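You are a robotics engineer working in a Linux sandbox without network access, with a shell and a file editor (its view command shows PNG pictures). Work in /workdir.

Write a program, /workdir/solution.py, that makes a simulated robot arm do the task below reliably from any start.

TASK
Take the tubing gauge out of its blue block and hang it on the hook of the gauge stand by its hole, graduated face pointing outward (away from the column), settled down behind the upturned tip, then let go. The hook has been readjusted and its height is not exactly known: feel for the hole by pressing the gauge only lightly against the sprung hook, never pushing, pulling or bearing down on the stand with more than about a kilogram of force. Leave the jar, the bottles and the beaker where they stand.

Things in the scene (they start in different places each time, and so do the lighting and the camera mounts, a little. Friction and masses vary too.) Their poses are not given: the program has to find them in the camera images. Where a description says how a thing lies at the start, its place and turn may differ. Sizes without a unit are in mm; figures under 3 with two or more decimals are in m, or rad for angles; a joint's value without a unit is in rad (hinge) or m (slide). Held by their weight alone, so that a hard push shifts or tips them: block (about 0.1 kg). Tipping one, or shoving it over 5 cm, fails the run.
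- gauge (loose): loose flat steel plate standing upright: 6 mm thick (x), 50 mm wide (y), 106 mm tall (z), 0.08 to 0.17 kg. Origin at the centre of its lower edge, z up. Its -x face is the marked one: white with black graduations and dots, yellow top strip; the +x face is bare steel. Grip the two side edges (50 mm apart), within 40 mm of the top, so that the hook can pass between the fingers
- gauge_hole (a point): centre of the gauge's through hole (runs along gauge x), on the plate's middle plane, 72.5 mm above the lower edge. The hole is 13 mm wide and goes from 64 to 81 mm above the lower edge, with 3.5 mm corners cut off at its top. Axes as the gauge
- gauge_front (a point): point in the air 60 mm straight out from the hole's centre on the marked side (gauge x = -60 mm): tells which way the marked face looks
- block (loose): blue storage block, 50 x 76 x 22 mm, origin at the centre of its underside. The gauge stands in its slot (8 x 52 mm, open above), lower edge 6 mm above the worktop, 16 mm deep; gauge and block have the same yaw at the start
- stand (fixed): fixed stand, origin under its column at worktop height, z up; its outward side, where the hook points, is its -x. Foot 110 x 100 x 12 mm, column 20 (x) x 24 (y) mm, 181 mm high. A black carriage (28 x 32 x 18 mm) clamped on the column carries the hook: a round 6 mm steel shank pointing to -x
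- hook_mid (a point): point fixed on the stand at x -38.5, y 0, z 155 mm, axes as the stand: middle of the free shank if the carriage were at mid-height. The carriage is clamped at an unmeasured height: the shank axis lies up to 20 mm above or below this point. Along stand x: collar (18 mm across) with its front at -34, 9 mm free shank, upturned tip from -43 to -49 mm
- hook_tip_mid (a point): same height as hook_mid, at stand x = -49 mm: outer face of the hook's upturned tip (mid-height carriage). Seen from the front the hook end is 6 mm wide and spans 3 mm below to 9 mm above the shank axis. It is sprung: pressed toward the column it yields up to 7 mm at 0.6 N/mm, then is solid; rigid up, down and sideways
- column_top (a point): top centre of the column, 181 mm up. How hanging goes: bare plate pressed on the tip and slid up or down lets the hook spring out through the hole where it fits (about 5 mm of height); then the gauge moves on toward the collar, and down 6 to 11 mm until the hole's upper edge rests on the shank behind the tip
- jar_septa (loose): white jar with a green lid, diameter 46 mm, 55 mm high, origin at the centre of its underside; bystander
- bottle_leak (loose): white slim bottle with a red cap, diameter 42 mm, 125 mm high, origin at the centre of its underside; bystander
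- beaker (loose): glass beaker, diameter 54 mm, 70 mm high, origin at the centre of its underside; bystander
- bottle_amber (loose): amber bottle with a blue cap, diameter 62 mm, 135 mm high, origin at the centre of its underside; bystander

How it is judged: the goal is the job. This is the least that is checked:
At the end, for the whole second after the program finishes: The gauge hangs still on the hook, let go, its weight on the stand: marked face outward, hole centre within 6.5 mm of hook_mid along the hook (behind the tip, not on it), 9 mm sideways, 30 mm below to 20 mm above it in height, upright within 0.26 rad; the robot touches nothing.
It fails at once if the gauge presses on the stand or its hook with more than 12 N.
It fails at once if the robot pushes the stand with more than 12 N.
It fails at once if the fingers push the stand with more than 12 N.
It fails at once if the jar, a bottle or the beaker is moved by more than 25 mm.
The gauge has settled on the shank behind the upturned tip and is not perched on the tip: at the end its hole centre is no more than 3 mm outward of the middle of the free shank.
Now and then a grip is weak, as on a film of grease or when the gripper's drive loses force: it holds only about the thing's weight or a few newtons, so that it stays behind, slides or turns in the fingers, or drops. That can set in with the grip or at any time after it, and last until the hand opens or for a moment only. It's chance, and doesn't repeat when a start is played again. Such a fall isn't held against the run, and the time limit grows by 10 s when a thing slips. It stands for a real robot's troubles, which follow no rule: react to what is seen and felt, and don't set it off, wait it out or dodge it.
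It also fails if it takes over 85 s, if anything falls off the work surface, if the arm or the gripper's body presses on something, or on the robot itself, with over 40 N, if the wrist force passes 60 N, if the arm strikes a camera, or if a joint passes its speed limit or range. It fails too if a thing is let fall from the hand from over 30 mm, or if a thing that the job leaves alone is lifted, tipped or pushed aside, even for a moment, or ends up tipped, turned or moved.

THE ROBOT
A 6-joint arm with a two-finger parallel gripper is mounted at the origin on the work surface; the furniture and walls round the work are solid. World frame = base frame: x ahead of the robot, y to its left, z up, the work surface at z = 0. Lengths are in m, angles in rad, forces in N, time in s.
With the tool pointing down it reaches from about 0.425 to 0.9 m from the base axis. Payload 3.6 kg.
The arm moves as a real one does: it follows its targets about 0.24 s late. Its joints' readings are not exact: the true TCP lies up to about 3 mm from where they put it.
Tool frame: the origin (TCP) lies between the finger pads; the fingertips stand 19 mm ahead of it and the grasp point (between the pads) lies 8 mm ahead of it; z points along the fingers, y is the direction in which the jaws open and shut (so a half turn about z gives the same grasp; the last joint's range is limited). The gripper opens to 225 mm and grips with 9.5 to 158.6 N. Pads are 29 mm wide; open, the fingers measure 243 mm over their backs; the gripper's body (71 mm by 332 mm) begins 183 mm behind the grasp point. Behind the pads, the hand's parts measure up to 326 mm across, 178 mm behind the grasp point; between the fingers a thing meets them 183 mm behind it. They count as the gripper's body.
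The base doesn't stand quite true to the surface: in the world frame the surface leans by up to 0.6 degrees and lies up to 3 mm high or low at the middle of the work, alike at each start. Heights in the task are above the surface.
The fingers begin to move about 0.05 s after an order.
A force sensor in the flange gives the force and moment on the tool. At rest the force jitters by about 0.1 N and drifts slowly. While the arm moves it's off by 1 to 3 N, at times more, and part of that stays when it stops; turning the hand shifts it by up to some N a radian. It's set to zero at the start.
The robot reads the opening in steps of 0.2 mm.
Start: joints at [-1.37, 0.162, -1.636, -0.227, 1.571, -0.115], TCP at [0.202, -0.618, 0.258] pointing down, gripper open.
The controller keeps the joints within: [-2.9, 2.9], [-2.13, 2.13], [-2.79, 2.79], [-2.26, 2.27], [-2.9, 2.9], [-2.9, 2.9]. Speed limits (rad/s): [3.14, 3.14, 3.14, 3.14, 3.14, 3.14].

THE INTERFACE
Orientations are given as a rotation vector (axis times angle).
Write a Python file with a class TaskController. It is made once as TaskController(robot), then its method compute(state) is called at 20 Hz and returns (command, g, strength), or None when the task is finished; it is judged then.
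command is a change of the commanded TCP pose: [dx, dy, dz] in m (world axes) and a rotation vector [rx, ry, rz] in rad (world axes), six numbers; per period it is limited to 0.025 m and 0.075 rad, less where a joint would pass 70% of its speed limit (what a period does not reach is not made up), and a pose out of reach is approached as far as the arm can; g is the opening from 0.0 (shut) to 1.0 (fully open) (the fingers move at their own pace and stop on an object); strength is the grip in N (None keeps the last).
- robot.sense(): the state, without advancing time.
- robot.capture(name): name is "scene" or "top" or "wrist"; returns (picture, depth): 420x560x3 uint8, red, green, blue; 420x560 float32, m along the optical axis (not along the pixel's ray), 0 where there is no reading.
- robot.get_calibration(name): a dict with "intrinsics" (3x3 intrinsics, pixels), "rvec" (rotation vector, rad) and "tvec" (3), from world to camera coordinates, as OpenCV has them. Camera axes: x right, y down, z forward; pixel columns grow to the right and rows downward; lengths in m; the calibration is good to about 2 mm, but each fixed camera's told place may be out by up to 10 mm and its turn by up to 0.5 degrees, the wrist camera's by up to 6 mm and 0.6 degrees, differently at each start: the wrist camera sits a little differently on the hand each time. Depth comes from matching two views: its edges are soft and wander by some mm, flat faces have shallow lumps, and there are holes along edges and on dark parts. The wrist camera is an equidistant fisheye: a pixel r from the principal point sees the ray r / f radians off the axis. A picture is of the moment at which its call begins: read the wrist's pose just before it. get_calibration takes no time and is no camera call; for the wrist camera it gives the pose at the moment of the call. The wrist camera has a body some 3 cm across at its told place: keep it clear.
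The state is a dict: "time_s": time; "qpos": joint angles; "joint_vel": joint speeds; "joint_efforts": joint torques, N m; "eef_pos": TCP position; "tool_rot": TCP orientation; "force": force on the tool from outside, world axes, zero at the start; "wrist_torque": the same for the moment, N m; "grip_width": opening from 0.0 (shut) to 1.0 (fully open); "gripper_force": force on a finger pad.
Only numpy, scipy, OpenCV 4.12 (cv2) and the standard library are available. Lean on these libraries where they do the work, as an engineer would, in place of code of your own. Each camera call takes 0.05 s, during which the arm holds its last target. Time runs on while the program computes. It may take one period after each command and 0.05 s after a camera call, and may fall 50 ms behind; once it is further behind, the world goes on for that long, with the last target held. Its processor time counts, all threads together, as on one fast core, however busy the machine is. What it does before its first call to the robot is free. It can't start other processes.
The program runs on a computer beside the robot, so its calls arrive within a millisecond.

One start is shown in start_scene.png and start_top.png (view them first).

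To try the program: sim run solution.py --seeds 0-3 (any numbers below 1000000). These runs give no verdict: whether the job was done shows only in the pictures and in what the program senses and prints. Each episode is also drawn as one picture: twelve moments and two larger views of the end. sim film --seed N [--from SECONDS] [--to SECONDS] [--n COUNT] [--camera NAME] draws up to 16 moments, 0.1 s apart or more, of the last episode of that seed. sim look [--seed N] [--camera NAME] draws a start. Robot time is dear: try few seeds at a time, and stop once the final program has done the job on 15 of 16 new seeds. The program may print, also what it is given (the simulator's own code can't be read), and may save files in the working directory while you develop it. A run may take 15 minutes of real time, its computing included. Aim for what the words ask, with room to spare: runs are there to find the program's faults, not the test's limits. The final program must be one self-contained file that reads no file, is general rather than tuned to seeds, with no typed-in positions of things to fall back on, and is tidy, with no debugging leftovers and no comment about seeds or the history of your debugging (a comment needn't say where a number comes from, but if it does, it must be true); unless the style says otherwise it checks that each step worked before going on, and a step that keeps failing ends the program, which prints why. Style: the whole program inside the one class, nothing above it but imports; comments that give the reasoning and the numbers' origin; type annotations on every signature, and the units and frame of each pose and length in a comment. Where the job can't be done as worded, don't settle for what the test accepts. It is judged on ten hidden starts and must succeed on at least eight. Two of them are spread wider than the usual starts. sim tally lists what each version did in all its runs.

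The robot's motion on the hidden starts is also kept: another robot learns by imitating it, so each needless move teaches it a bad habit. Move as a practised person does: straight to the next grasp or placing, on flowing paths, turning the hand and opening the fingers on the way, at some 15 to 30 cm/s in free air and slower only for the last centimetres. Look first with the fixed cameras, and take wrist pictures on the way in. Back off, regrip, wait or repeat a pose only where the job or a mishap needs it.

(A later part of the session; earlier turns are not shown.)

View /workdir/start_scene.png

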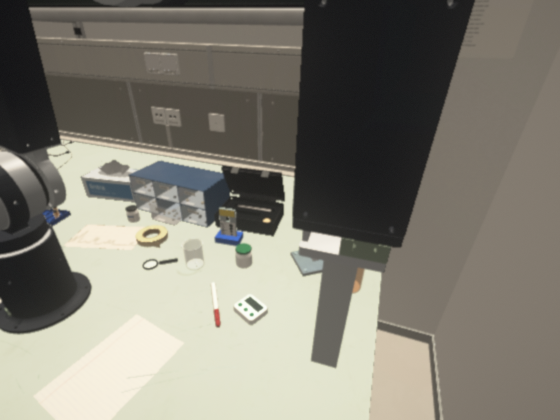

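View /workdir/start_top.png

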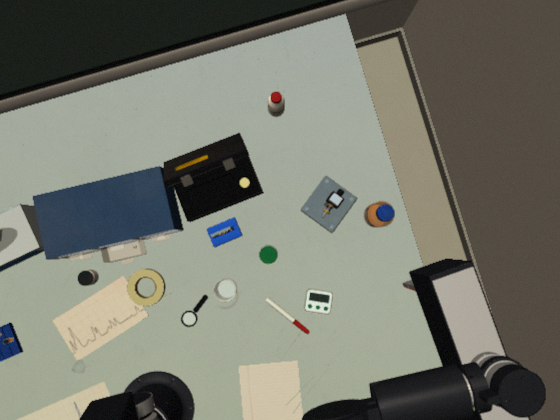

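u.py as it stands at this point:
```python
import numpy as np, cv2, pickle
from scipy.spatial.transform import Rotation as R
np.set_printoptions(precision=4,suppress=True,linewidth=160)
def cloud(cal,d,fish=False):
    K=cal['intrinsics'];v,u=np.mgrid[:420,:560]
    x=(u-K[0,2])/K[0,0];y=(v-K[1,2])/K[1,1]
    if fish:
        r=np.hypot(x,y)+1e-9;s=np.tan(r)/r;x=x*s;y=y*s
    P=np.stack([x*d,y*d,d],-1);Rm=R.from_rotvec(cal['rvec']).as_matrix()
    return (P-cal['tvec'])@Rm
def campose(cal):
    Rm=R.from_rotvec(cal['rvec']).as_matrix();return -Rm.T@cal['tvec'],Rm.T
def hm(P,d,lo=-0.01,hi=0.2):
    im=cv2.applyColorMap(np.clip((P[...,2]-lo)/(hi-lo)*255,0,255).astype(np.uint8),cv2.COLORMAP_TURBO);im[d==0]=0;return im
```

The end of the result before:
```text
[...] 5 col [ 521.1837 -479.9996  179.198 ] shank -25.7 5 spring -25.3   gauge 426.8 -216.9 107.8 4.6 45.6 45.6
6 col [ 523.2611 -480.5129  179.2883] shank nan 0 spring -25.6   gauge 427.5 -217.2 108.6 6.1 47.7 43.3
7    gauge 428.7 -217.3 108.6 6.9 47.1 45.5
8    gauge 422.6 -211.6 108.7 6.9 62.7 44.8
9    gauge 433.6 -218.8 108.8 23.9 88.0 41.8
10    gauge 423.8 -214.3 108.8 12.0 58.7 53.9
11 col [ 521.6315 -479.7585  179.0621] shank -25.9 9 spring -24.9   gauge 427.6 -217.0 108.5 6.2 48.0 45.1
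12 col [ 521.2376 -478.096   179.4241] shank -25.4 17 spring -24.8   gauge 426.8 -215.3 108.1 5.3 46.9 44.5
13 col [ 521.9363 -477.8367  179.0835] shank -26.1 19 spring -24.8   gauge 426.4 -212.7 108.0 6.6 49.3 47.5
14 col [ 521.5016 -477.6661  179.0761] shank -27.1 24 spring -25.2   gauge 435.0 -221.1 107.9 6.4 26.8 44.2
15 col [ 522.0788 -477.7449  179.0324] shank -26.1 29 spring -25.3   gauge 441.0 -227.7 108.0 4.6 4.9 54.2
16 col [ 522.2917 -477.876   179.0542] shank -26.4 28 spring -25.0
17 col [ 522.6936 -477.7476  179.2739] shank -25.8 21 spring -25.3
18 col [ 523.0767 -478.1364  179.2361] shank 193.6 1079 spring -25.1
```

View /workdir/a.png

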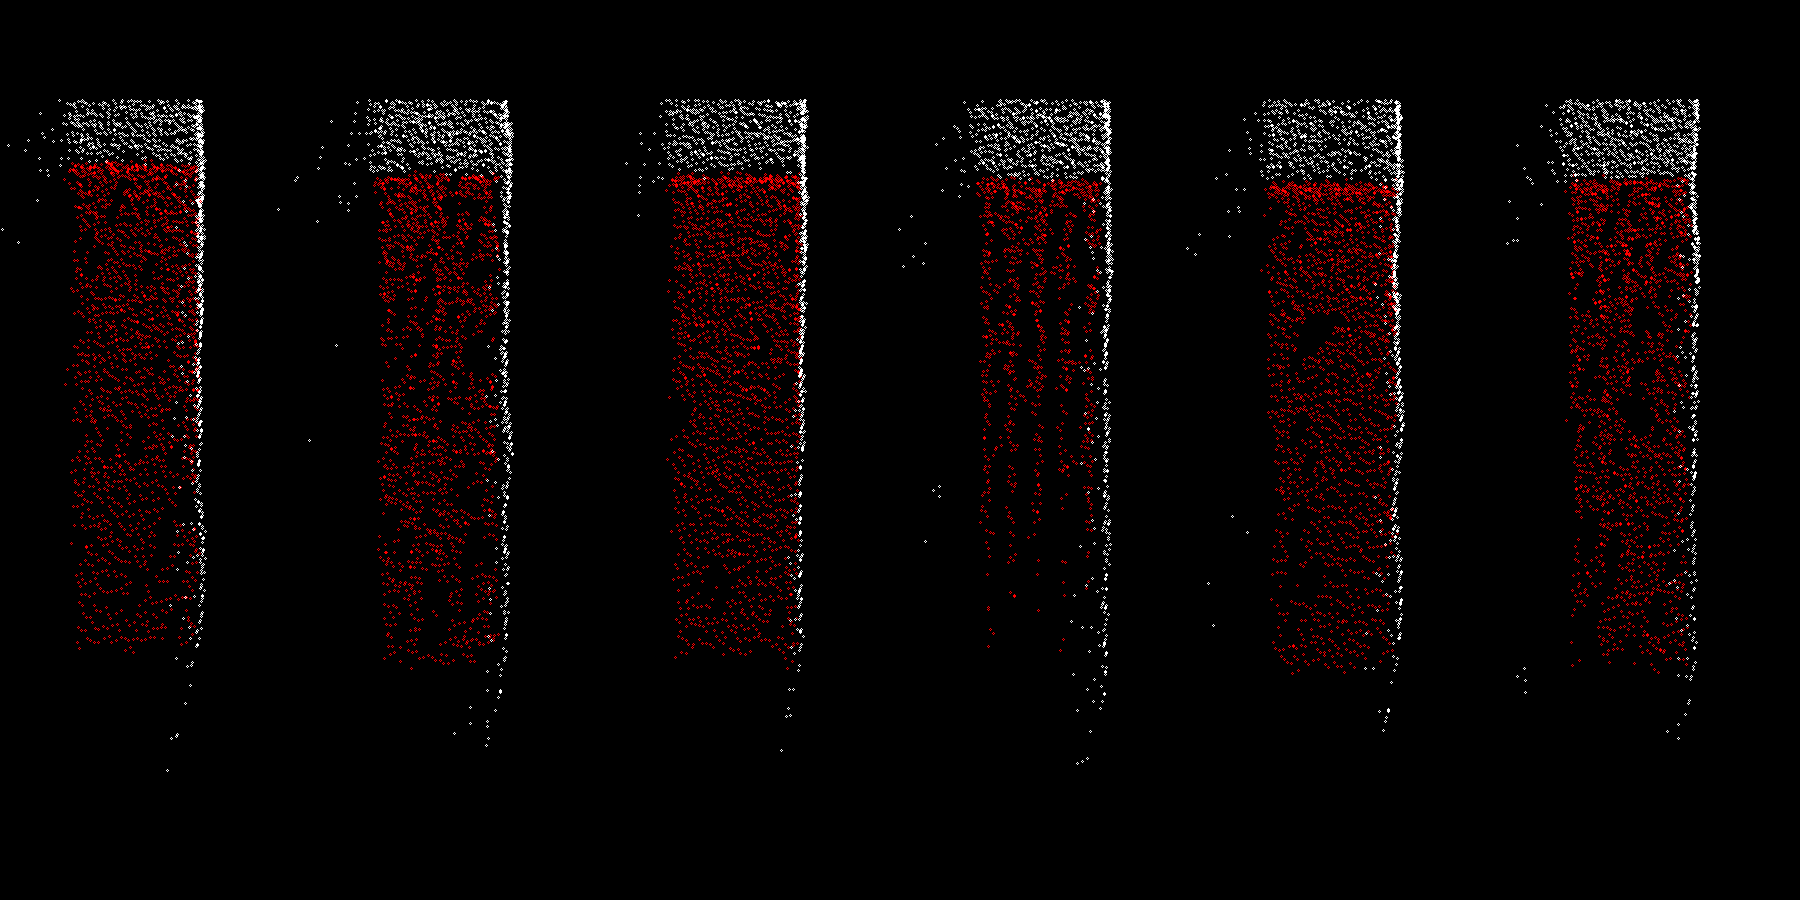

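```bash
cd /workdir; cat > v5.py <<'E'
from u import *
Q=[];P=[];Y=[]
for f in ('e4454','e4159','e4391'):
    log,pics,b,s=pickle.load(open(f'data/{f}.pkl','rb'))
    for l in log: Q.append(l['qpos']);P.append(l['eef_pos']);m=R.from_rotvec(l['tool_rot']).as_matrix();Y.append(np.arctan2(m[1,0],m[0,0]))
    F=np.array([l['force'] for l in log if l['time_s']>8.9]);M=np.array([l['wrist_torque'] for l in log if l['time_s']>8.9])
    print(F.std(0),np.diff(F,axis=0).std(0)/1.414,M.std(0),np.array([np.convolve(F[:,k],np.ones(4)/4,'valid').std() for k in range(3)]))
    print(np.array([l['gripper_force'] for l in log]).max())
Q=np.array(Q);P=np.array(P)
r=P[:,0]*np.cos(Q[:,0])+P[:,1]*np.sin(Q[:,0]);t=-P[:,0]*np.sin(Q[:,0])+P[:,1]*np.cos(Q[:,0]);print(t.mean(),t.std(),(Q[:,0]-Q[:,5]-Y).std(),Q.min(0),Q.max(0))
a=Q[:,1];b=Q[:,1]-Q[:,2];c=b+Q[:,3]
A=np.c_[np.sin(a),np.sin(b),np.cos(b),np.cos(c),np.ones(len(a))];x=np.linalg.lstsq(A,r,rcond=None);print(x[0],np.abs(A@x[0]-r).max())
A=np.c_[np.cos(a),np.cos(b),np.sin(b),np.cos(c),np.ones(len(a))];x=np.linalg.lstsq(A,P[:,2],rcond=None);print(x[0],np.abs(A@x[0]-P[:,2]).max())
def tool(st,P): return (P-st['eef_pos'])@R.from_rotvec(st['tool_rot']).as_matrix()
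for i in range(8):
    D=pickle.load(open(f'data/d{i}.pkl','rb'));st=D['st'];cal,im,d=D['wrist'];T=tool(st,cloud(cal,d,True));hsv=cv2.cvtColor(im,cv2.COLOR_RGB2HSV)
    red=((hsv[...,0]<9)|(hsv[...,0]>172))&(hsv[...,1]>140)&(np.abs(T[...,0])<.03)&(T[...,2]<.035)&(d>0);o=[]
    for sg in (-1,1):
        q=T[red&(T[...,1]*sg>0)&(T[...,2]>-.07)&(T[...,2]<0)];pf=np.polyfit(q[:,2],q[:,1],1)
        f=T[(d>0)&(np.abs(T[...,1]-np.median(q[:,1])-sg*.006)<.002)&(np.abs(T[...,0])<.04)&(T[...,2]<0)&(T[...,2]>-.05)]
        o+=[np.median(q[:,1])*1000-sg*112.5,pf[0]*100,np.median(f[:,0])*1000,np.percentile(q[:,0],[5,95]).mean()*1000,np.percentile(T[red&(T[...,1]*sg>0)][:,2],2)*1000]
    print(np.array(o).round(1))
E
python3 v5.py
```

```text
[0.4446 0.3717 0.4236] [0.2719 0.2257 0.3009] [0.0167 0.0164 0.0067] [0.3586 0.2892 0.3048]
0.0
[0.4165 0.3762 0.5332] [0.2159 0.2763 0.3831] [0.016  0.0167 0.0093] [0.3511 0.2616 0.3735]
0.0
[0.3959 0.3007 0.4735] [0.2225 0.2434 0.3219] [0.0146 0.0141 0.0092] [0.3182 0.1849 0.3518]
0.0
0.07478911701295028 2.964121224433339e-06 3.8048112863522133e-06 [-1.3703 -0.3121 -2.3645 -0.6313  1.5708 -1.3636] [-0.5297  0.2113 -1.6363 -0.2264  1.5708  0.4226]
[ 0.4294  0.3446 -0.      0.3688  0.2408] 9.171218128545267e-06
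[ 0.4293  0.3446 -0.0001  0.2408 -0.0886] 1.3997050007569234e-05
[  0.4  -0.7  10.1  -3.2 -87.1   0.3  -1.   11.   -2.1 -84.7]
[   0.5   -0.4    9.8   -3.5 -206.     0.8    0.3    9.    -4.1 -210.2]
[ -5.2  -0.6  10.1  -2.9 -84.9  -4.1   0.3  11.4  -2.2 -83.5]
[ -0.7  -0.1  13.4   0.3 -87.4  -0.6  -0.2  13.6   0.6 -86. ]
[ -0.7   0.3  14.    1.1 -79.8  -0.3  -0.2  15.6   2.5 -79. ]
[  1.1   0.2  18.7   5.5 -82.3   0.5  -0.7  17.1   4.7 -82.4]
[ -1.9  -0.1  12.3  -0.8 -85.6  -1.8   0.5  13.3   0.6 -85.9]
[  0.8  -0.6  12.5  -0.7 -88.4   1.5   0.1  13.2   0.1 -87. ]
```

```bash
cd /workdir; cat > solution.py <<'E'
from collections.abc import Generator
from typing import Any, NamedTuple

import cv2
import numpy as np
from scipy.spatial.transform import Rotation


class TaskController:
    Command = tuple[np.ndarray, float, float]
    Steps = Generator[Command, None, Any]

    class View(NamedTuple):
        hsv: np.ndarray
        rgb: np.ndarray
        valid: np.ndarray
        world: np.ndarray
        tool: np.ndarray | None
        eye: np.ndarray
        rays: np.ndarray

    PERIOD = 0.05
    SPEED = 0.30
    TURN_RATE = 1.35
    JAW_SPAN = 0.225
    FINGERTIP = 0.019
    WRIST_LIMIT = 2.87
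    WRIST_OFFSET = 0.0748
    GAUGE_WIDTH, GAUGE_HEIGHT, GAUGE_THICK = 0.050, 0.106, 0.006
    HOLE_FROM_TOP = 0.0335
    GRIP_DEPTH = 0.036
    OPEN_WIDTH = 0.080
    GRIP, FIRM_GRIP = 40.0, 150.0
    COLUMN_TOP, FOOT_TOP, HOOK_MID = 0.181, 0.012, 0.155
    COLLAR_X, COLLAR_FRONT_X, TIP_X = -0.0325, -0.034, -0.049
    UP = np.array([0.0, 0.0, 1.0])

    def __init__(self, robot: Any) -> None:
        self.robot = robot
        self.rays = {name: self._pixel_rays(name) for name in ("top", "scene", "wrist")}
        self.state = robot.sense()
        self.command = self._pose()
        self.origin = self.command.copy()
        self.goal = self.command.copy()
        self.strokes = []
        self.clock = 0.0
        self.opening, self.strength = self.JAW_SPAN, self.GRIP
        self.wrenches = []
        self.mount = np.zeros(3)
        self.steps = self._job()

    def compute(self, state: dict) -> Command | None:
        self.state = state
        self.wrenches.append(np.r_[state["force"], state["wrist_torque"]])
        try:
            return next(self.steps, None)
        except RuntimeError as reason:
            print(f"Stopped: {reason}")
            return None

    def _job(self) -> Steps:
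        self._survey()
        self._calibrate_wrist(self._look("wrist"))
        yield from self._grasp()
        yield from self._carry()
        yield from self._thread()
        yield from self._seat()
        yield from self._let_go()

    # ---- steps
    def _grasp(self) -> Steps:
        self.opening = self.OPEN_WIDTH
        yaw = self._grasp_yaw()
        top = self.gauge_top
        hover = self.FINGERTIP + 0.020
        time = self._stroke(np.r_[top[:2], self.goal[2], yaw, 0.0])
        self._stroke(np.r_[top + hover * self.UP, yaw, 0.0], 0.55 * time, 0.6 * time)
        since, misses = 0, 0
        while True:
            yield from self._tick()
            since += 1
            error = self._pose() - self.goal
            far = np.linalg.norm(error[:2])
            if since < 5 or far > 0.12:
                continue
            since = 0
            view = self._look("wrist")
            seen = self._find_upright_gauge(view)
            if seen:
                self._read_face(view, 0.012, 0.1)
                self._stroke(np.r_[self.gauge_top + hover * self.UP, self._grasp_yaw(), 0.0], 0.45)
                error = self._pose() - self.goal
                if np.linalg.norm(error[:2]) < 0.012 and abs(error[3]) < 0.12:
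                    break
            elif not self.strokes:
                misses += 1
                if misses > 3:
                    raise RuntimeError("the wrist camera does not find the gauge")
        self._stroke(self.goal - np.r_[0, 0, 0.020 + self.GRIP_DEPTH, 0, 0], 0.8)
        while self.strokes:
            yield from self._tick()
            if self._pose()[2] < self.gauge_top[2] + self.FINGERTIP:
                self.opening = 0.064
        yield from self._settle(0.003)
        self.opening = 0.0
        for _ in range(30):
            yield from self._tick()
            if self.state["gripper_force"] > 0.7 * self.strength:
                break
        self.flipped = np.cos(self.goal[3] - self.gauge_yaw) < 0

    def _carry(self) -> Steps:
        start = self._pose()
        below = self.GAUGE_HEIGHT - (self.gauge_top[2] - start[2])
        below = start[2] - (self.gauge_top[2] - self.GAUGE_HEIGHT)
        front = self._on_stand(-0.105, self.hook[2])
        cruise = max(self._obstacle_height(start, front, 0.05) + 0.02, 0.09) + below
        cruise = max(cruise, self.hook[2] + 0.022)
        self._stroke(np.r_[self.goal[:2], cruise, self.goal[3:]], 0.9)
        while self._pose()[2] < start[2] + 0.022:
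            yield from self._tick()
        self._measure_grip(self._look("wrist"))
        pose = self._hang_pose(self.TIP_X - 0.055)
        time = self._stroke(np.r_[pose[:2], cruise, pose[3:]], 1.0)
        end = self.clock + time
        since = 0
        approaching = False
        while True:
            yield from self._tick()
            since += 1
            if not approaching and self.clock > end - 0.45:
                approaching = True
                self._stroke(self._hang_pose(self.TIP_X - 0.012), 0.9)
            if since < 5:
                continue
            since = 0
            view = self._look("wrist")
            self._measure_grip(view)
            seen = self._find_hook(view)
            if approaching:
                self._stroke(self._hang_pose(self.TIP_X - 0.012), 0.4)
                error = self._pose() - self.goal
                if seen and np.linalg.norm(error[:3]) < 0.006:
                    break
                if self.clock > end + 3:
                    raise RuntimeError("hook not seen")

    def _thread(self) -> Steps:
        self._stroke(self._hang_pose(self.TIP_X + 0.0045), 0.8)
        while self._face_x() < self.TIP_X - 0.003:
            yield from self._tick()
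        self.zero = np.mean(self.wrenches[-6:], axis=0)
        while self.strokes:
            yield from self._tick()
        yield from self._settle(0.0015)
        load = self._load(3)
        if -load[0] > 1.3:
            raise RuntimeError("blocked")
        self._stroke(self._hang_pose(self.COLLAR_FRONT_X + 0.0005), 0.7)
        while self.strokes:
            yield from self._tick()
            if np.linalg.norm(self._load(2)) > 4:
                raise RuntimeError("jam")
        yield from self._settle(0.0015)

    def _seat(self) -> Steps:
        self.zero = np.mean(self.wrenches[-4:], axis=0)
        self._stroke(self.goal - [0, 0, 0.005, 0, 0], 0.5)
        for _ in range(50):
            self._stroke(self.goal - [0, 0, 0.00025, 0, 0], self.PERIOD)
            yield from self._tick()
            if self._load(2)[2] > 2.0:
                break
        else:
            raise RuntimeError("no seat")
        self._halt()
        self._stroke(self.goal + [0, 0, 0.001, 0, 0], self.PERIOD)

    def _let_go(self) -> Steps:
        self.opening = self.OPEN_WIDTH
        while self.state["grip_width"] * self.JAW_SPAN < 0.060:
            yield from self._tick()
        self._stroke(self.goal + [0, 0, 0.07, 0, 0], 0.7)
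        while self.strokes:
            yield from self._tick()
        yield from self._settle(0.005)
        self._look("wrist")

    # ---- geometry
    @staticmethod
    def _wrap(angle: float) -> float:
        return (angle + np.pi) % (2 * np.pi) - np.pi

    @staticmethod
    def _heading(yaw: float) -> np.ndarray:
        return np.array([np.cos(yaw), np.sin(yaw), 0.0])

    @staticmethod
    def _rotation(pose: np.ndarray) -> Rotation:
        return Rotation.from_euler("ZXY", [pose[3], np.pi, pose[4]])

    def _wrist_reach(self, point: np.ndarray, yaw: float) -> tuple[float, float]:
        base = np.arctan2(point[1], point[0]) - np.arcsin(self.WRIST_OFFSET / np.hypot(*point[:2]))
        turn = self._wrap(yaw - base)
        allowed = np.clip(turn, -self.WRIST_LIMIT, self.WRIST_LIMIT)
        return base + allowed, abs(turn - allowed)

    def _grasp_yaw(self) -> float:
        plain, shortfall = self._wrist_reach(self.gauge_top, self.gauge_yaw)
        flipped, flipped_shortfall = self._wrist_reach(self.gauge_top, self.gauge_yaw + np.pi)
        if shortfall > 0.02:
            return flipped
        if flipped_shortfall == 0 and abs(self.goal[3] - flipped) < 0.3 and self.strokes:
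            if self._wrist_reach(self.hook, self.stand_yaw + np.pi)[1] < 0.1:
                return flipped
        return plain

    def _on_stand(self, x: float, height: float) -> np.ndarray:
        point = self.hook + (x - self.COLLAR_X) * self._heading(self.stand_yaw)
        return np.r_[point[:2], height]

    def _hang_pose(self, face_x: float) -> np.ndarray:
        hole = self._on_stand(face_x - self.GAUGE_THICK / 2, self.hook[2] + 0.003)
        yaw = self._wrist_reach(self.hook, self.stand_yaw + np.pi * self.flipped)[0]
        pose = np.r_[hole, yaw, -self.lean if abs(self.lean) > 0.04 else 0.0]
        pose[:3] -= self._rotation(pose).apply(self.hole)
        return pose

    def _face_x(self) -> float:
        hole = self.state["eef_pos"] + Rotation.from_rotvec(self.state["tool_rot"]).apply(self.hole)
        return (hole - self.hook) @ self._heading(self.stand_yaw) + self.COLLAR_X + self.GAUGE_THICK / 2

    def _load(self, count: int) -> np.ndarray:
        force = (np.mean(self.wrenches[-count:], axis=0) - self.zero)[:3]
        return Rotation.from_euler("z", -self.stand_yaw).apply(force)

    def _obstacle_height(self, start: np.ndarray, end: np.ndarray, radius: float) -> float:
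        points = self.obstacles
        line = end[:2] - start[:2]
        along = np.clip((points[:, :2] - start[:2]) @ line / max(line @ line, 1e-9), 0, 1)
        near = np.linalg.norm(points[:, :2] - start[:2] - along[:, None] * line, axis=1) < radius
        return float(np.sort(points[near, 2])[-5]) if near.sum() >= 5 else 0.0

    # ---- motion
    def _pose(self) -> np.ndarray:
        axes = Rotation.from_rotvec(self.state["tool_rot"]).as_matrix()
        yaw = np.arctan2(axes[0, 1], -axes[1, 1])
        joints = self.state["qpos"]
        near = joints[0] - joints[5]
        pitch = np.arctan2(axes[2, 0], -axes[2, 2])
        return np.r_[self.state["eef_pos"], near + self._wrap(yaw - near), pitch]

    def _stroke(self, goal: np.ndarray, least: float = 0.3, delay: float = 0.0) -> float:
        change = goal - self.goal
        time = max(least, 1.5 * np.linalg.norm(change[:3]) / self.SPEED,
                   1.5 * np.linalg.norm(change[3:]) / self.TURN_RATE)
        self.strokes.append((self.clock + delay, time, change))
        self.goal = np.array(goal)
        return time

    def _tick(self) -> Steps:
        self.clock += self.PERIOD
        target, running = self.goal.copy(), []
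        for start, time, change in self.strokes:
            phase = np.clip((self.clock - start) / time, 0.0, 1.0)
            if phase < 1.0 - 1e-6:
                target -= change * (1.0 - phase * phase * (3.0 - 2.0 * phase))
                running.append((start, time, change))
        self.strokes = running
        step = target - self.command
        step /= max(1.0, np.linalg.norm(step[:3]) / 0.024, np.linalg.norm(step[3:]) / 0.074)
        turn = self._rotation(self.command + step) * self._rotation(self.command).inv()
        self.command = self.command + step
        yield np.r_[step[:3], turn.as_rotvec()], self.opening / self.JAW_SPAN, self.strength

    def _halt(self) -> None:
        self.strokes = []
        self.goal = self.command.copy()

    def _settle(self, tolerance: float) -> Steps:
        for _ in range(10):
            if np.linalg.norm(self.state["eef_pos"] - self.goal[:3]) < tolerance:
                return
            yield from self._tick()

    # ---- vision
    def _pixel_rays(self, name: str) -> np.ndarray:
        matrix = self.robot.get_calibration(name)["intrinsics"]
        rows, columns = np.mgrid[:420, :560]
        x, y = (columns - matrix[0, 2]) / matrix[0, 0], (rows - matrix[1, 2]) / matrix[1, 1]
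        if name == "wrist":
            angle = np.maximum(np.hypot(x, y), 1e-9)
            x, y = x * np.tan(angle) / angle, y * np.tan(angle) / angle
        return np.dstack([x, y, np.ones_like(x)]).astype(np.float32)

    def _look(self, name: str) -> View:
        state = self.robot.sense()
        calibration = self.robot.get_calibration(name)
        rgb, depth = self.robot.capture(name)
        to_world = Rotation.from_rotvec(calibration["rvec"]).as_matrix().T
        eye = -to_world @ calibration["tvec"]
        local = self.rays[name] * depth[..., None]
        tool = None
        if name == "wrist":
            axes = Rotation.from_rotvec(state["tool_rot"]).as_matrix()
            eye = eye - axes @ self.mount
            tool = cv2.transform(local, axes.T @ np.c_[to_world, eye - state["eef_pos"]])
        return self.View(cv2.cvtColor(rgb, cv2.COLOR_RGB2HSV), rgb, depth > 0,
                         cv2.transform(local, np.c_[to_world, eye]), tool, eye,
                         cv2.transform(self.rays[name], to_world))

    @staticmethod
    def _on_level(view: View, mask: np.ndarray, height: float) -> np.ndarray:
        rays = view.rays[mask]
        return (view.eye + rays * (height - view.eye[2]) / rays[:, 2:])[:, :2].astype(np.float32)

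    @staticmethod
    def _colour(view: View, hue: tuple[int, int], saturation: int) -> np.ndarray:
        return cv2.inRange(view.hsv, (hue[0], saturation, 35), (hue[1], 255, 255)) > 0

    @staticmethod
    def _blobs(mask: np.ndarray, least: int, most: int) -> list[np.ndarray]:
        count, labels, stats, _ = cv2.connectedComponentsWithStats(mask.astype(np.uint8))
        return [labels == i for i in range(1, count) if least <= stats[i, cv2.CC_STAT_AREA] <= most]

    @staticmethod
    def _grow(mask: np.ndarray, pixels: int) -> np.ndarray:
        return cv2.dilate(mask.astype(np.uint8), np.ones((2 * pixels + 1,) * 2, np.uint8)) > 0

    @staticmethod
    def _worktop(view: View) -> np.ndarray:
        points = view.world[::6, ::6][view.valid[::6, ::6]]
        points = points[np.abs(points[:, 2]) < 0.035]
        basis = np.c_[points[:, :2], np.ones(len(points))]
        plane = np.array([0.0, 0.0, np.median(points[:, 2])])
        for band in (0.012, 0.006, 0.004):
            inside = np.abs(basis @ plane - points[:, 2]) < band
            plane = np.linalg.lstsq(basis[inside], points[inside, 2], rcond=None)[0]
        return plane

    def _survey(self) -> None:
        view = self._look("top")
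        plane = self._worktop(view).astype(np.float32)
        floor = view.world[..., :2] @ plane[:2] + plane[2]
        height = np.where(view.valid, view.world[..., 2] - floor, -1.0)
        self._find_block(view, height, floor)
        self._find_stand(view, height, floor)
        points = np.c_[view.world[height > 0.03][:, :2], height[height > 0.03]]
        keep = np.linalg.norm(points[:, :2] - self.gauge_top[:2], axis=1) > 0.04
        keep &= np.linalg.norm(points[:, :2] - self._on_stand(-0.012, 0)[:2], axis=1) > 0.05
        self.obstacles = points[keep & (points[:, 2] < 0.23)]
        if not self._read_face(self._look("scene"), 0.03, 0.18) and np.cos(self.gauge_yaw - self.goal[3]) < 0:
            self.gauge_yaw += np.pi

    def _find_block(self, view: View, height: np.ndarray, floor: np.ndarray) -> None:
        blue = self._colour(view, (98, 125), 130) & (view.hsv[..., 2] > 60)
        best = 0.025
        for blob in self._blobs(cv2.morphologyEx(blue.astype(np.uint8), cv2.MORPH_CLOSE, np.ones((5, 5))), 150, 1500):
            level = np.median(floor[blob])
            centre, sides, angle = cv2.minAreaRect(self._on_level(view, blob, level + 0.022))
            misfit = (abs(min(sides) - 0.050) + abs(max(sides) - 0.076)
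                      + abs(np.median(height[blob & blue]) - 0.022))
            if misfit < best:
                best = misfit
                self.gauge_top = np.r_[centre, 0.006 + self.GAUGE_HEIGHT]
                self.gauge_yaw = np.radians(angle) + (np.pi / 2 if sides[0] > sides[1] else 0.0)
        if best == 0.025:
            raise RuntimeError("the top camera does not find the blue block")

    def _find_stand(self, view: View, height: np.ndarray, floor: np.ndarray) -> None:
        brass = self._colour(view, (10, 30), 90)
        found = []
        for blob in self._blobs((height > 0.11) & (height < 0.21), 60, 700):
            top = np.percentile(height[blob], 85)
            centre = view.world[blob & (height > top - 0.008)][:, :2].mean(axis=0)
            radius = np.hypot(view.world[..., 0] - centre[0], view.world[..., 1] - centre[1])
            ring = height[(radius > 0.03) & (radius < 0.047) & view.valid]
            collar = brass & self._grow(blob, 3)
            if len(ring) and collar.any():
                misfit = (abs(top - self.COLUMN_TOP) + abs(np.median(ring) - self.FOOT_TOP)
                          + 0.02 * np.mean(np.abs(ring - self.FOOT_TOP) > 0.01))
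                found.append((misfit, radius, collar))
        if not found or min(item[0] for item in found) > 0.025:
            raise RuntimeError("the top camera does not find the stand")
        _, radius, collar = found[int(np.argmin([item[0] for item in found]))]
        low = view.valid & (height < 0.03)
        rgb = view.rgb.astype(np.float32)
        foot_colour = np.median(rgb[low & (radius > 0.03) & (radius < 0.047)], axis=0)
        top_colour = np.median(rgb[low & (radius > 0.08) & (radius < 0.10)], axis=0)
        foot = low & (radius < 0.085)
        foot[foot] = np.linalg.norm(rgb[foot] - foot_colour, axis=1) < 0.5 * np.linalg.norm(foot_colour - top_colour)
        foot = cv2.morphologyEx(foot.astype(np.uint8), cv2.MORPH_OPEN, np.ones((3, 3))) > 0
        level = np.median(floor[foot])
        centre, _, angle = cv2.minAreaRect(self._on_level(view, foot, level + self.FOOT_TOP))
        inward = centre - self._on_level(view, collar, level + self.HOOK_MID).mean(axis=0)
        rough = np.arctan2(inward[1], inward[0])
        self.stand_yaw = rough + self._wrap(4 * (np.radians(angle) - rough)) / 4
        self.hook = np.r_[centre, self.HOOK_MID] + self.COLLAR_X * self._heading(self.stand_yaw)

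    def _calibrate_wrist(self, view: View) -> None:
        red = self._colour(view, (0, 8), 140) | self._colour(view, (173, 180), 140)
        points = view.tool[red & view.valid]
        points = points[(np.abs(points[:, 0]) < 0.03) & (np.abs(points[:, 2] + 0.025) < 0.03)]
        pads = [points[points[:, 1] * side > 0] for side in (-1, 1)]
        if min(len(pad) for pad in pads) < 50:
            raise RuntimeError("the wrist camera does not see both pads")
        self.mount = np.mean([[np.percentile(pad[:, 0], [5, 95]).mean(), np.median(pad[:, 1]), 0.0]
                              for pad in pads], axis=0)

    def _read_face(self, view: View, margin: float, least_angle: float) -> bool:
        sight = view.eye - self.gauge_top
        facing = self._heading(self.gauge_yaw) @ sight / np.linalg.norm(sight)
        if abs(facing) < least_angle:
            return False
        offset = view.world - (self.gauge_top - 0.010 * self.UP).astype(np.float32)
        near = view.valid & (np.hypot(offset[..., 0], offset[..., 1]) < 0.025 + margin) & (np.abs(offset[..., 2]) < margin)
        yellow = np.count_nonzero(near & self._colour(view, (17, 33), 110))
        if near.sum() < 10:
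            return False
        if (yellow > 0.06 * near.sum()) == (facing > 0):
            self.gauge_yaw += np.pi
        return True

    def _hand_mask(self, view: View) -> np.ndarray:
        x, y, z = (view.tool[..., axis] for axis in range(3))
        half = self.state["grip_width"] * self.JAW_SPAN / 2
        fingers = (np.abs(x) < 0.025) & (np.abs(y) > half - 0.004) & (np.abs(y) < half + 0.02) & (z < 0.022)
        return self._grow(view.valid & (fingers | ((z < -0.08) & (np.abs(x) < 0.05))), 3)

    def _find_upright_gauge(self, view: View) -> bool:
        offset = view.world - self.gauge_top.astype(np.float32)
        near = view.valid & (np.hypot(offset[..., 0], offset[..., 1]) < 0.055) & (np.abs(offset[..., 2]) < 0.015)
        blobs = self._blobs(near & ~self._hand_mask(view), 80, 5000)
        if not blobs:
            return False
        points = view.world[max(blobs, key=np.count_nonzero)]
        level = np.percentile(points[:, 2], 80)
        edge = points[points[:, 2] > level - 0.003]
        direction = cv2.fitLine(np.ascontiguousarray(edge[:, :2]), cv2.DIST_L2, 0, 1e-4, 1e-4).ravel()
        turn = self._wrap(2 * (np.arctan2(-direction[0], direction[1]) - self.gauge_yaw)) / 2
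        normal, along = self._heading(self.gauge_yaw), self._heading(self.gauge_yaw + np.pi / 2)
        ends = np.percentile(points[points[:, 2] > level - 0.008] @ along, [2, 98])
        if abs(ends[1] - ends[0] - 0.047) > 0.004:
            return False
        self.gauge_top = along * ends.mean() + normal * np.median(edge @ normal) + self.UP * np.median(edge[:, 2])
        self.turn = turn
        if abs(turn) > 0.06:
            self.gauge_yaw += turn
        return True

    def _measure_grip(self, view: View) -> bool:
        x, y, z = (view.tool[..., axis] for axis in range(3))
        strips = view.valid & (np.abs(np.abs(y) - 0.014) < 0.004) & (np.hypot(x, z) < 0.075) & (view.world[..., 2] > 0.03)
        points = view.tool[strips][:, ::2].astype(np.float64)
        core = points[(np.abs(points[:, 0]) < 0.02) & (points[:, 1] < 0.03)]
        if len(core) < 30:
            return False
        leans = np.arange(-1.2, 1.21, 0.03)
        normals = np.c_[np.cos(leans), -np.sin(leans)]
        levels = np.percentile(core @ normals.T, 65, axis=0)
        best = np.argmax((np.abs(points @ normals.T - levels) < 0.0015).sum(axis=0))
        normal, level = normals[best], levels[best]
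        for _ in range(2):
            down = np.array([-normal[1], normal[0]])
            top = np.percentile(points[np.abs(points @ normal - level + 0.003) < 0.005] @ down, 3)
            face = points[(np.abs(points @ normal - level) < 0.002) & (points @ down > top + 0.006)]
            if len(face) < 30:
                return False
            dx, dz, *centre = cv2.fitLine(face, cv2.DIST_L2, 0, 1e-4, 1e-4).ravel()
            normal = np.array([dz, -dx]) * np.sign(dz)
            level = normal @ centre
        down = np.array([-normal[1], normal[0]])
        rim = points[(np.abs(points @ normal - level + 0.003) < 0.0015) & (points @ down < top + 0.004)]
        if len(rim) > 15:
            top = np.median(rim @ down)
        hole = normal * (level - self.GAUGE_THICK / 2) + down * (top + self.HOLE_FROM_TOP)
        self.hole = np.array([hole[0], 0.0, hole[1]])
        self.lean = float(np.arctan2(down[0], down[1]))
        return True

    def _find_hook(self, view: View) -> bool:
        axes = Rotation.from_euler("z", self.stand_yaw).as_matrix()
        local = cv2.transform(view.world, axes.T @ np.c_[np.eye(3), -np.r_[self.hook[:2], 0.0]])
        x, y, z = (local[..., axis] for axis in range(3))
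        held = (np.abs(view.tool[..., 1]) < 0.04) & (np.abs(view.tool[..., 0] - self.hole[0]) < 0.008)
        near = view.valid & (np.hypot(x, y) < 0.04) & (np.abs(z - self.HOOK_MID) < 0.036) & ~held
        widest = None
        for blob in self._blobs(self._colour(view, (12, 28), 100) & self._grow(near, 3), 30, 400):
            if np.count_nonzero(blob & near) < 10:
                continue
            level = np.percentile(z[blob & near], 70) - 0.005
            outline = (self._on_level(view, blob, level) - self.hook[:2]) @ axes[:2, :2]
            if 0.015 < np.ptp(outline[:, 1]) < 0.022 and np.ptp(outline[:, 0]) < 0.012:
                widest = blob, outline.mean(axis=0)
        if widest is None:
            return False
        blob, centre = widest
        shank = near & (np.abs(y - centre[1]) < 0.0018) & (np.abs(x - centre[0] + 0.0065) < 0.0025)
        if shank.sum() < 8:
            return False
        level = float(np.median(z[shank])) - 0.0025
        self.hook = np.r_[self._on_level(view, blob, level + 0.002).mean(axis=0), level]
        return True
E
cat > wrap.py <<'E'

import pickle as _pk, os as _os, time as _tm
_Base=TaskController
class _Rob:
    def __init__(s,r): s.r=r;s.pics=[]
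    def sense(s): return s.r.sense()
    def get_calibration(s,n): return s.r.get_calibration(n)
    def capture(s,n):
        st=s.r.sense();c=s.r.get_calibration(n);o=s.r.capture(n);s.pics.append((n,st,c)+tuple(o));return o
def _f(a,k=1000): return np.round(np.array(a,float)*k,1)
class _Log(_Base):
    V=int(_os.environ.get('V',1))
    def __init__(s,r):
        s.L=[];s.T=[];s.ph='';super().__init__(_Rob(r))
    def say(s,*a): s.T.append(' '.join(['%.2f'%s.state['time_s']]+[str(x) for x in a]))
    def compute(s,st):
        try: o=super().compute(st)
        except Exception:
            import traceback;traceback.print_exc();o=None
        g=s.steps;names=[]
        while g is not None and hasattr(g,'gi_code'): names.append(g.gi_code.co_name);g=g.gi_yieldfrom
        ph='/'.join(n for n in names[1:] if n not in('_tick','_settle','_finish'))
        if ph!=s.ph: s.ph=ph;s.say('PHASE',ph)
        e={}
        if hasattr(s,'zero') and hasattr(s,'hole'): e=dict(load=s._load(1),hole=st['eef_pos']+Rotation.from_rotvec(st['tool_rot']).apply(s.hole),hook=s.hook.copy(),fx=s._face_x())
        s.L.append(dict(st,cmd=s.command.copy(),ph=ph,**e))
        if o is None:
            tag='%d'%(s.tag)
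            _pk.dump((s.L,s.robot.pics,s.T,s.stand_yaw),open(f'/workdir/data/r{tag}.pkl','wb'));print('tag',tag,'|',' '.join(t.replace(' PHASE ',':') for t in s.T if 'PHASE' in t))
        return o
    def _survey(s):
        s.tag=0;super()._survey();s.tag=int(s.gauge_top[0]*1e3)*1000+int(abs(s.hook[1])*1e3);s.say('survey',_f(s.gauge_top),round(s._wrap(s.gauge_yaw),3),_f(s.hook),round(s.stand_yaw,3))
    def _calibrate_wrist(s,v): super()._calibrate_wrist(v);s.say('mount',_f(s.mount))
    def _find_upright_gauge(s,v):
        o=super()._find_upright_gauge(v);s.say('gauge',o,_f(s.gauge_top),round(s._wrap(s.gauge_yaw),3),round(getattr(s,'turn',0),3),'at',_f(s._pose()-s.goal));return o
    def _measure_grip(s,v):
        o=super()._measure_grip(v);s.say('grip',o,*((_f(s.hole),round(s.lean,3)) if o else ()),round(s.state['gripper_force'],1),_f(s.state['grip_width'],225));return o
    def _find_hook(s,v):
        o=super()._find_hook(v);s.say('hook',o,_f(s.hook));return o
TaskController=_Log
E
cat > go.sh <<'E'
#!/bin/bash
# go.sh seeds [extra]
cat solution.py wrap.py $2 > dev.py; sim run dev.py --seeds $1
E
cat > show.py <<'E'
from u import *
import sys
L,pics,T,yaw=pickle.load(open(f'data/r{sys.argv[1]}.pkl','rb'))
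print('\n'.join(T))
if len(sys.argv)>2:
    Rz=R.from_euler('z',-yaw);a,b=float(sys.argv[2]),float(sys.argv[3]);m0=None
    for l in L:
        if a<=l['time_s']<=b:
            if m0 is None: m0=l['wrist_torque'];f0=l['force']
            print('%.2f'%l['time_s'],l['ph'][:14],'err',(Rz.apply(l['eef_pos']-l['cmd'][:3])*1000).round(1),'hole',(Rz.apply(l['hole']-l['hook'])*1000+[-32.5,0,0]).round(1) if 'hole' in l else (l['eef_pos']*1000).round(),'F',Rz.apply(l['force']-f0).round(1),'M',Rz.apply(l['wrist_torque']-m0).round(2),'%.1f %.1f'%(l['grip_width']*225,l['gripper_force']))
E
chmod +x go.sh; ./go.sh 0-1
```

```text
seed 0: ran (12.75 s)
  peaks (forces smoothed over 0.04 s; joint_speed as a share of its limit): {'wrist_N': 7.95, 'joint_speed': 0.28}
  printed:
    tag 445416 | 0.00:_grasp 4.35:_carry 7.05:_thread 9.05:_seat 10.25:_let_go 11.40:
seed 1: ran (12.45 s)
  peaks (forces smoothed over 0.04 s; joint_speed as a share of its limit): {'wrist_N': 8.19, 'joint_speed': 0.49}
  printed:
    tag 415338 | 0.00:_grasp 4.30:_carry 7.00:_thread 8.90:_seat 9.90:_let_go 11.10:
seed 0 drawn, picture: /workdir/pics/film_13_0.png
seed 1 drawn, picture: /workdir/pics/film_13_1.png
2 run
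```

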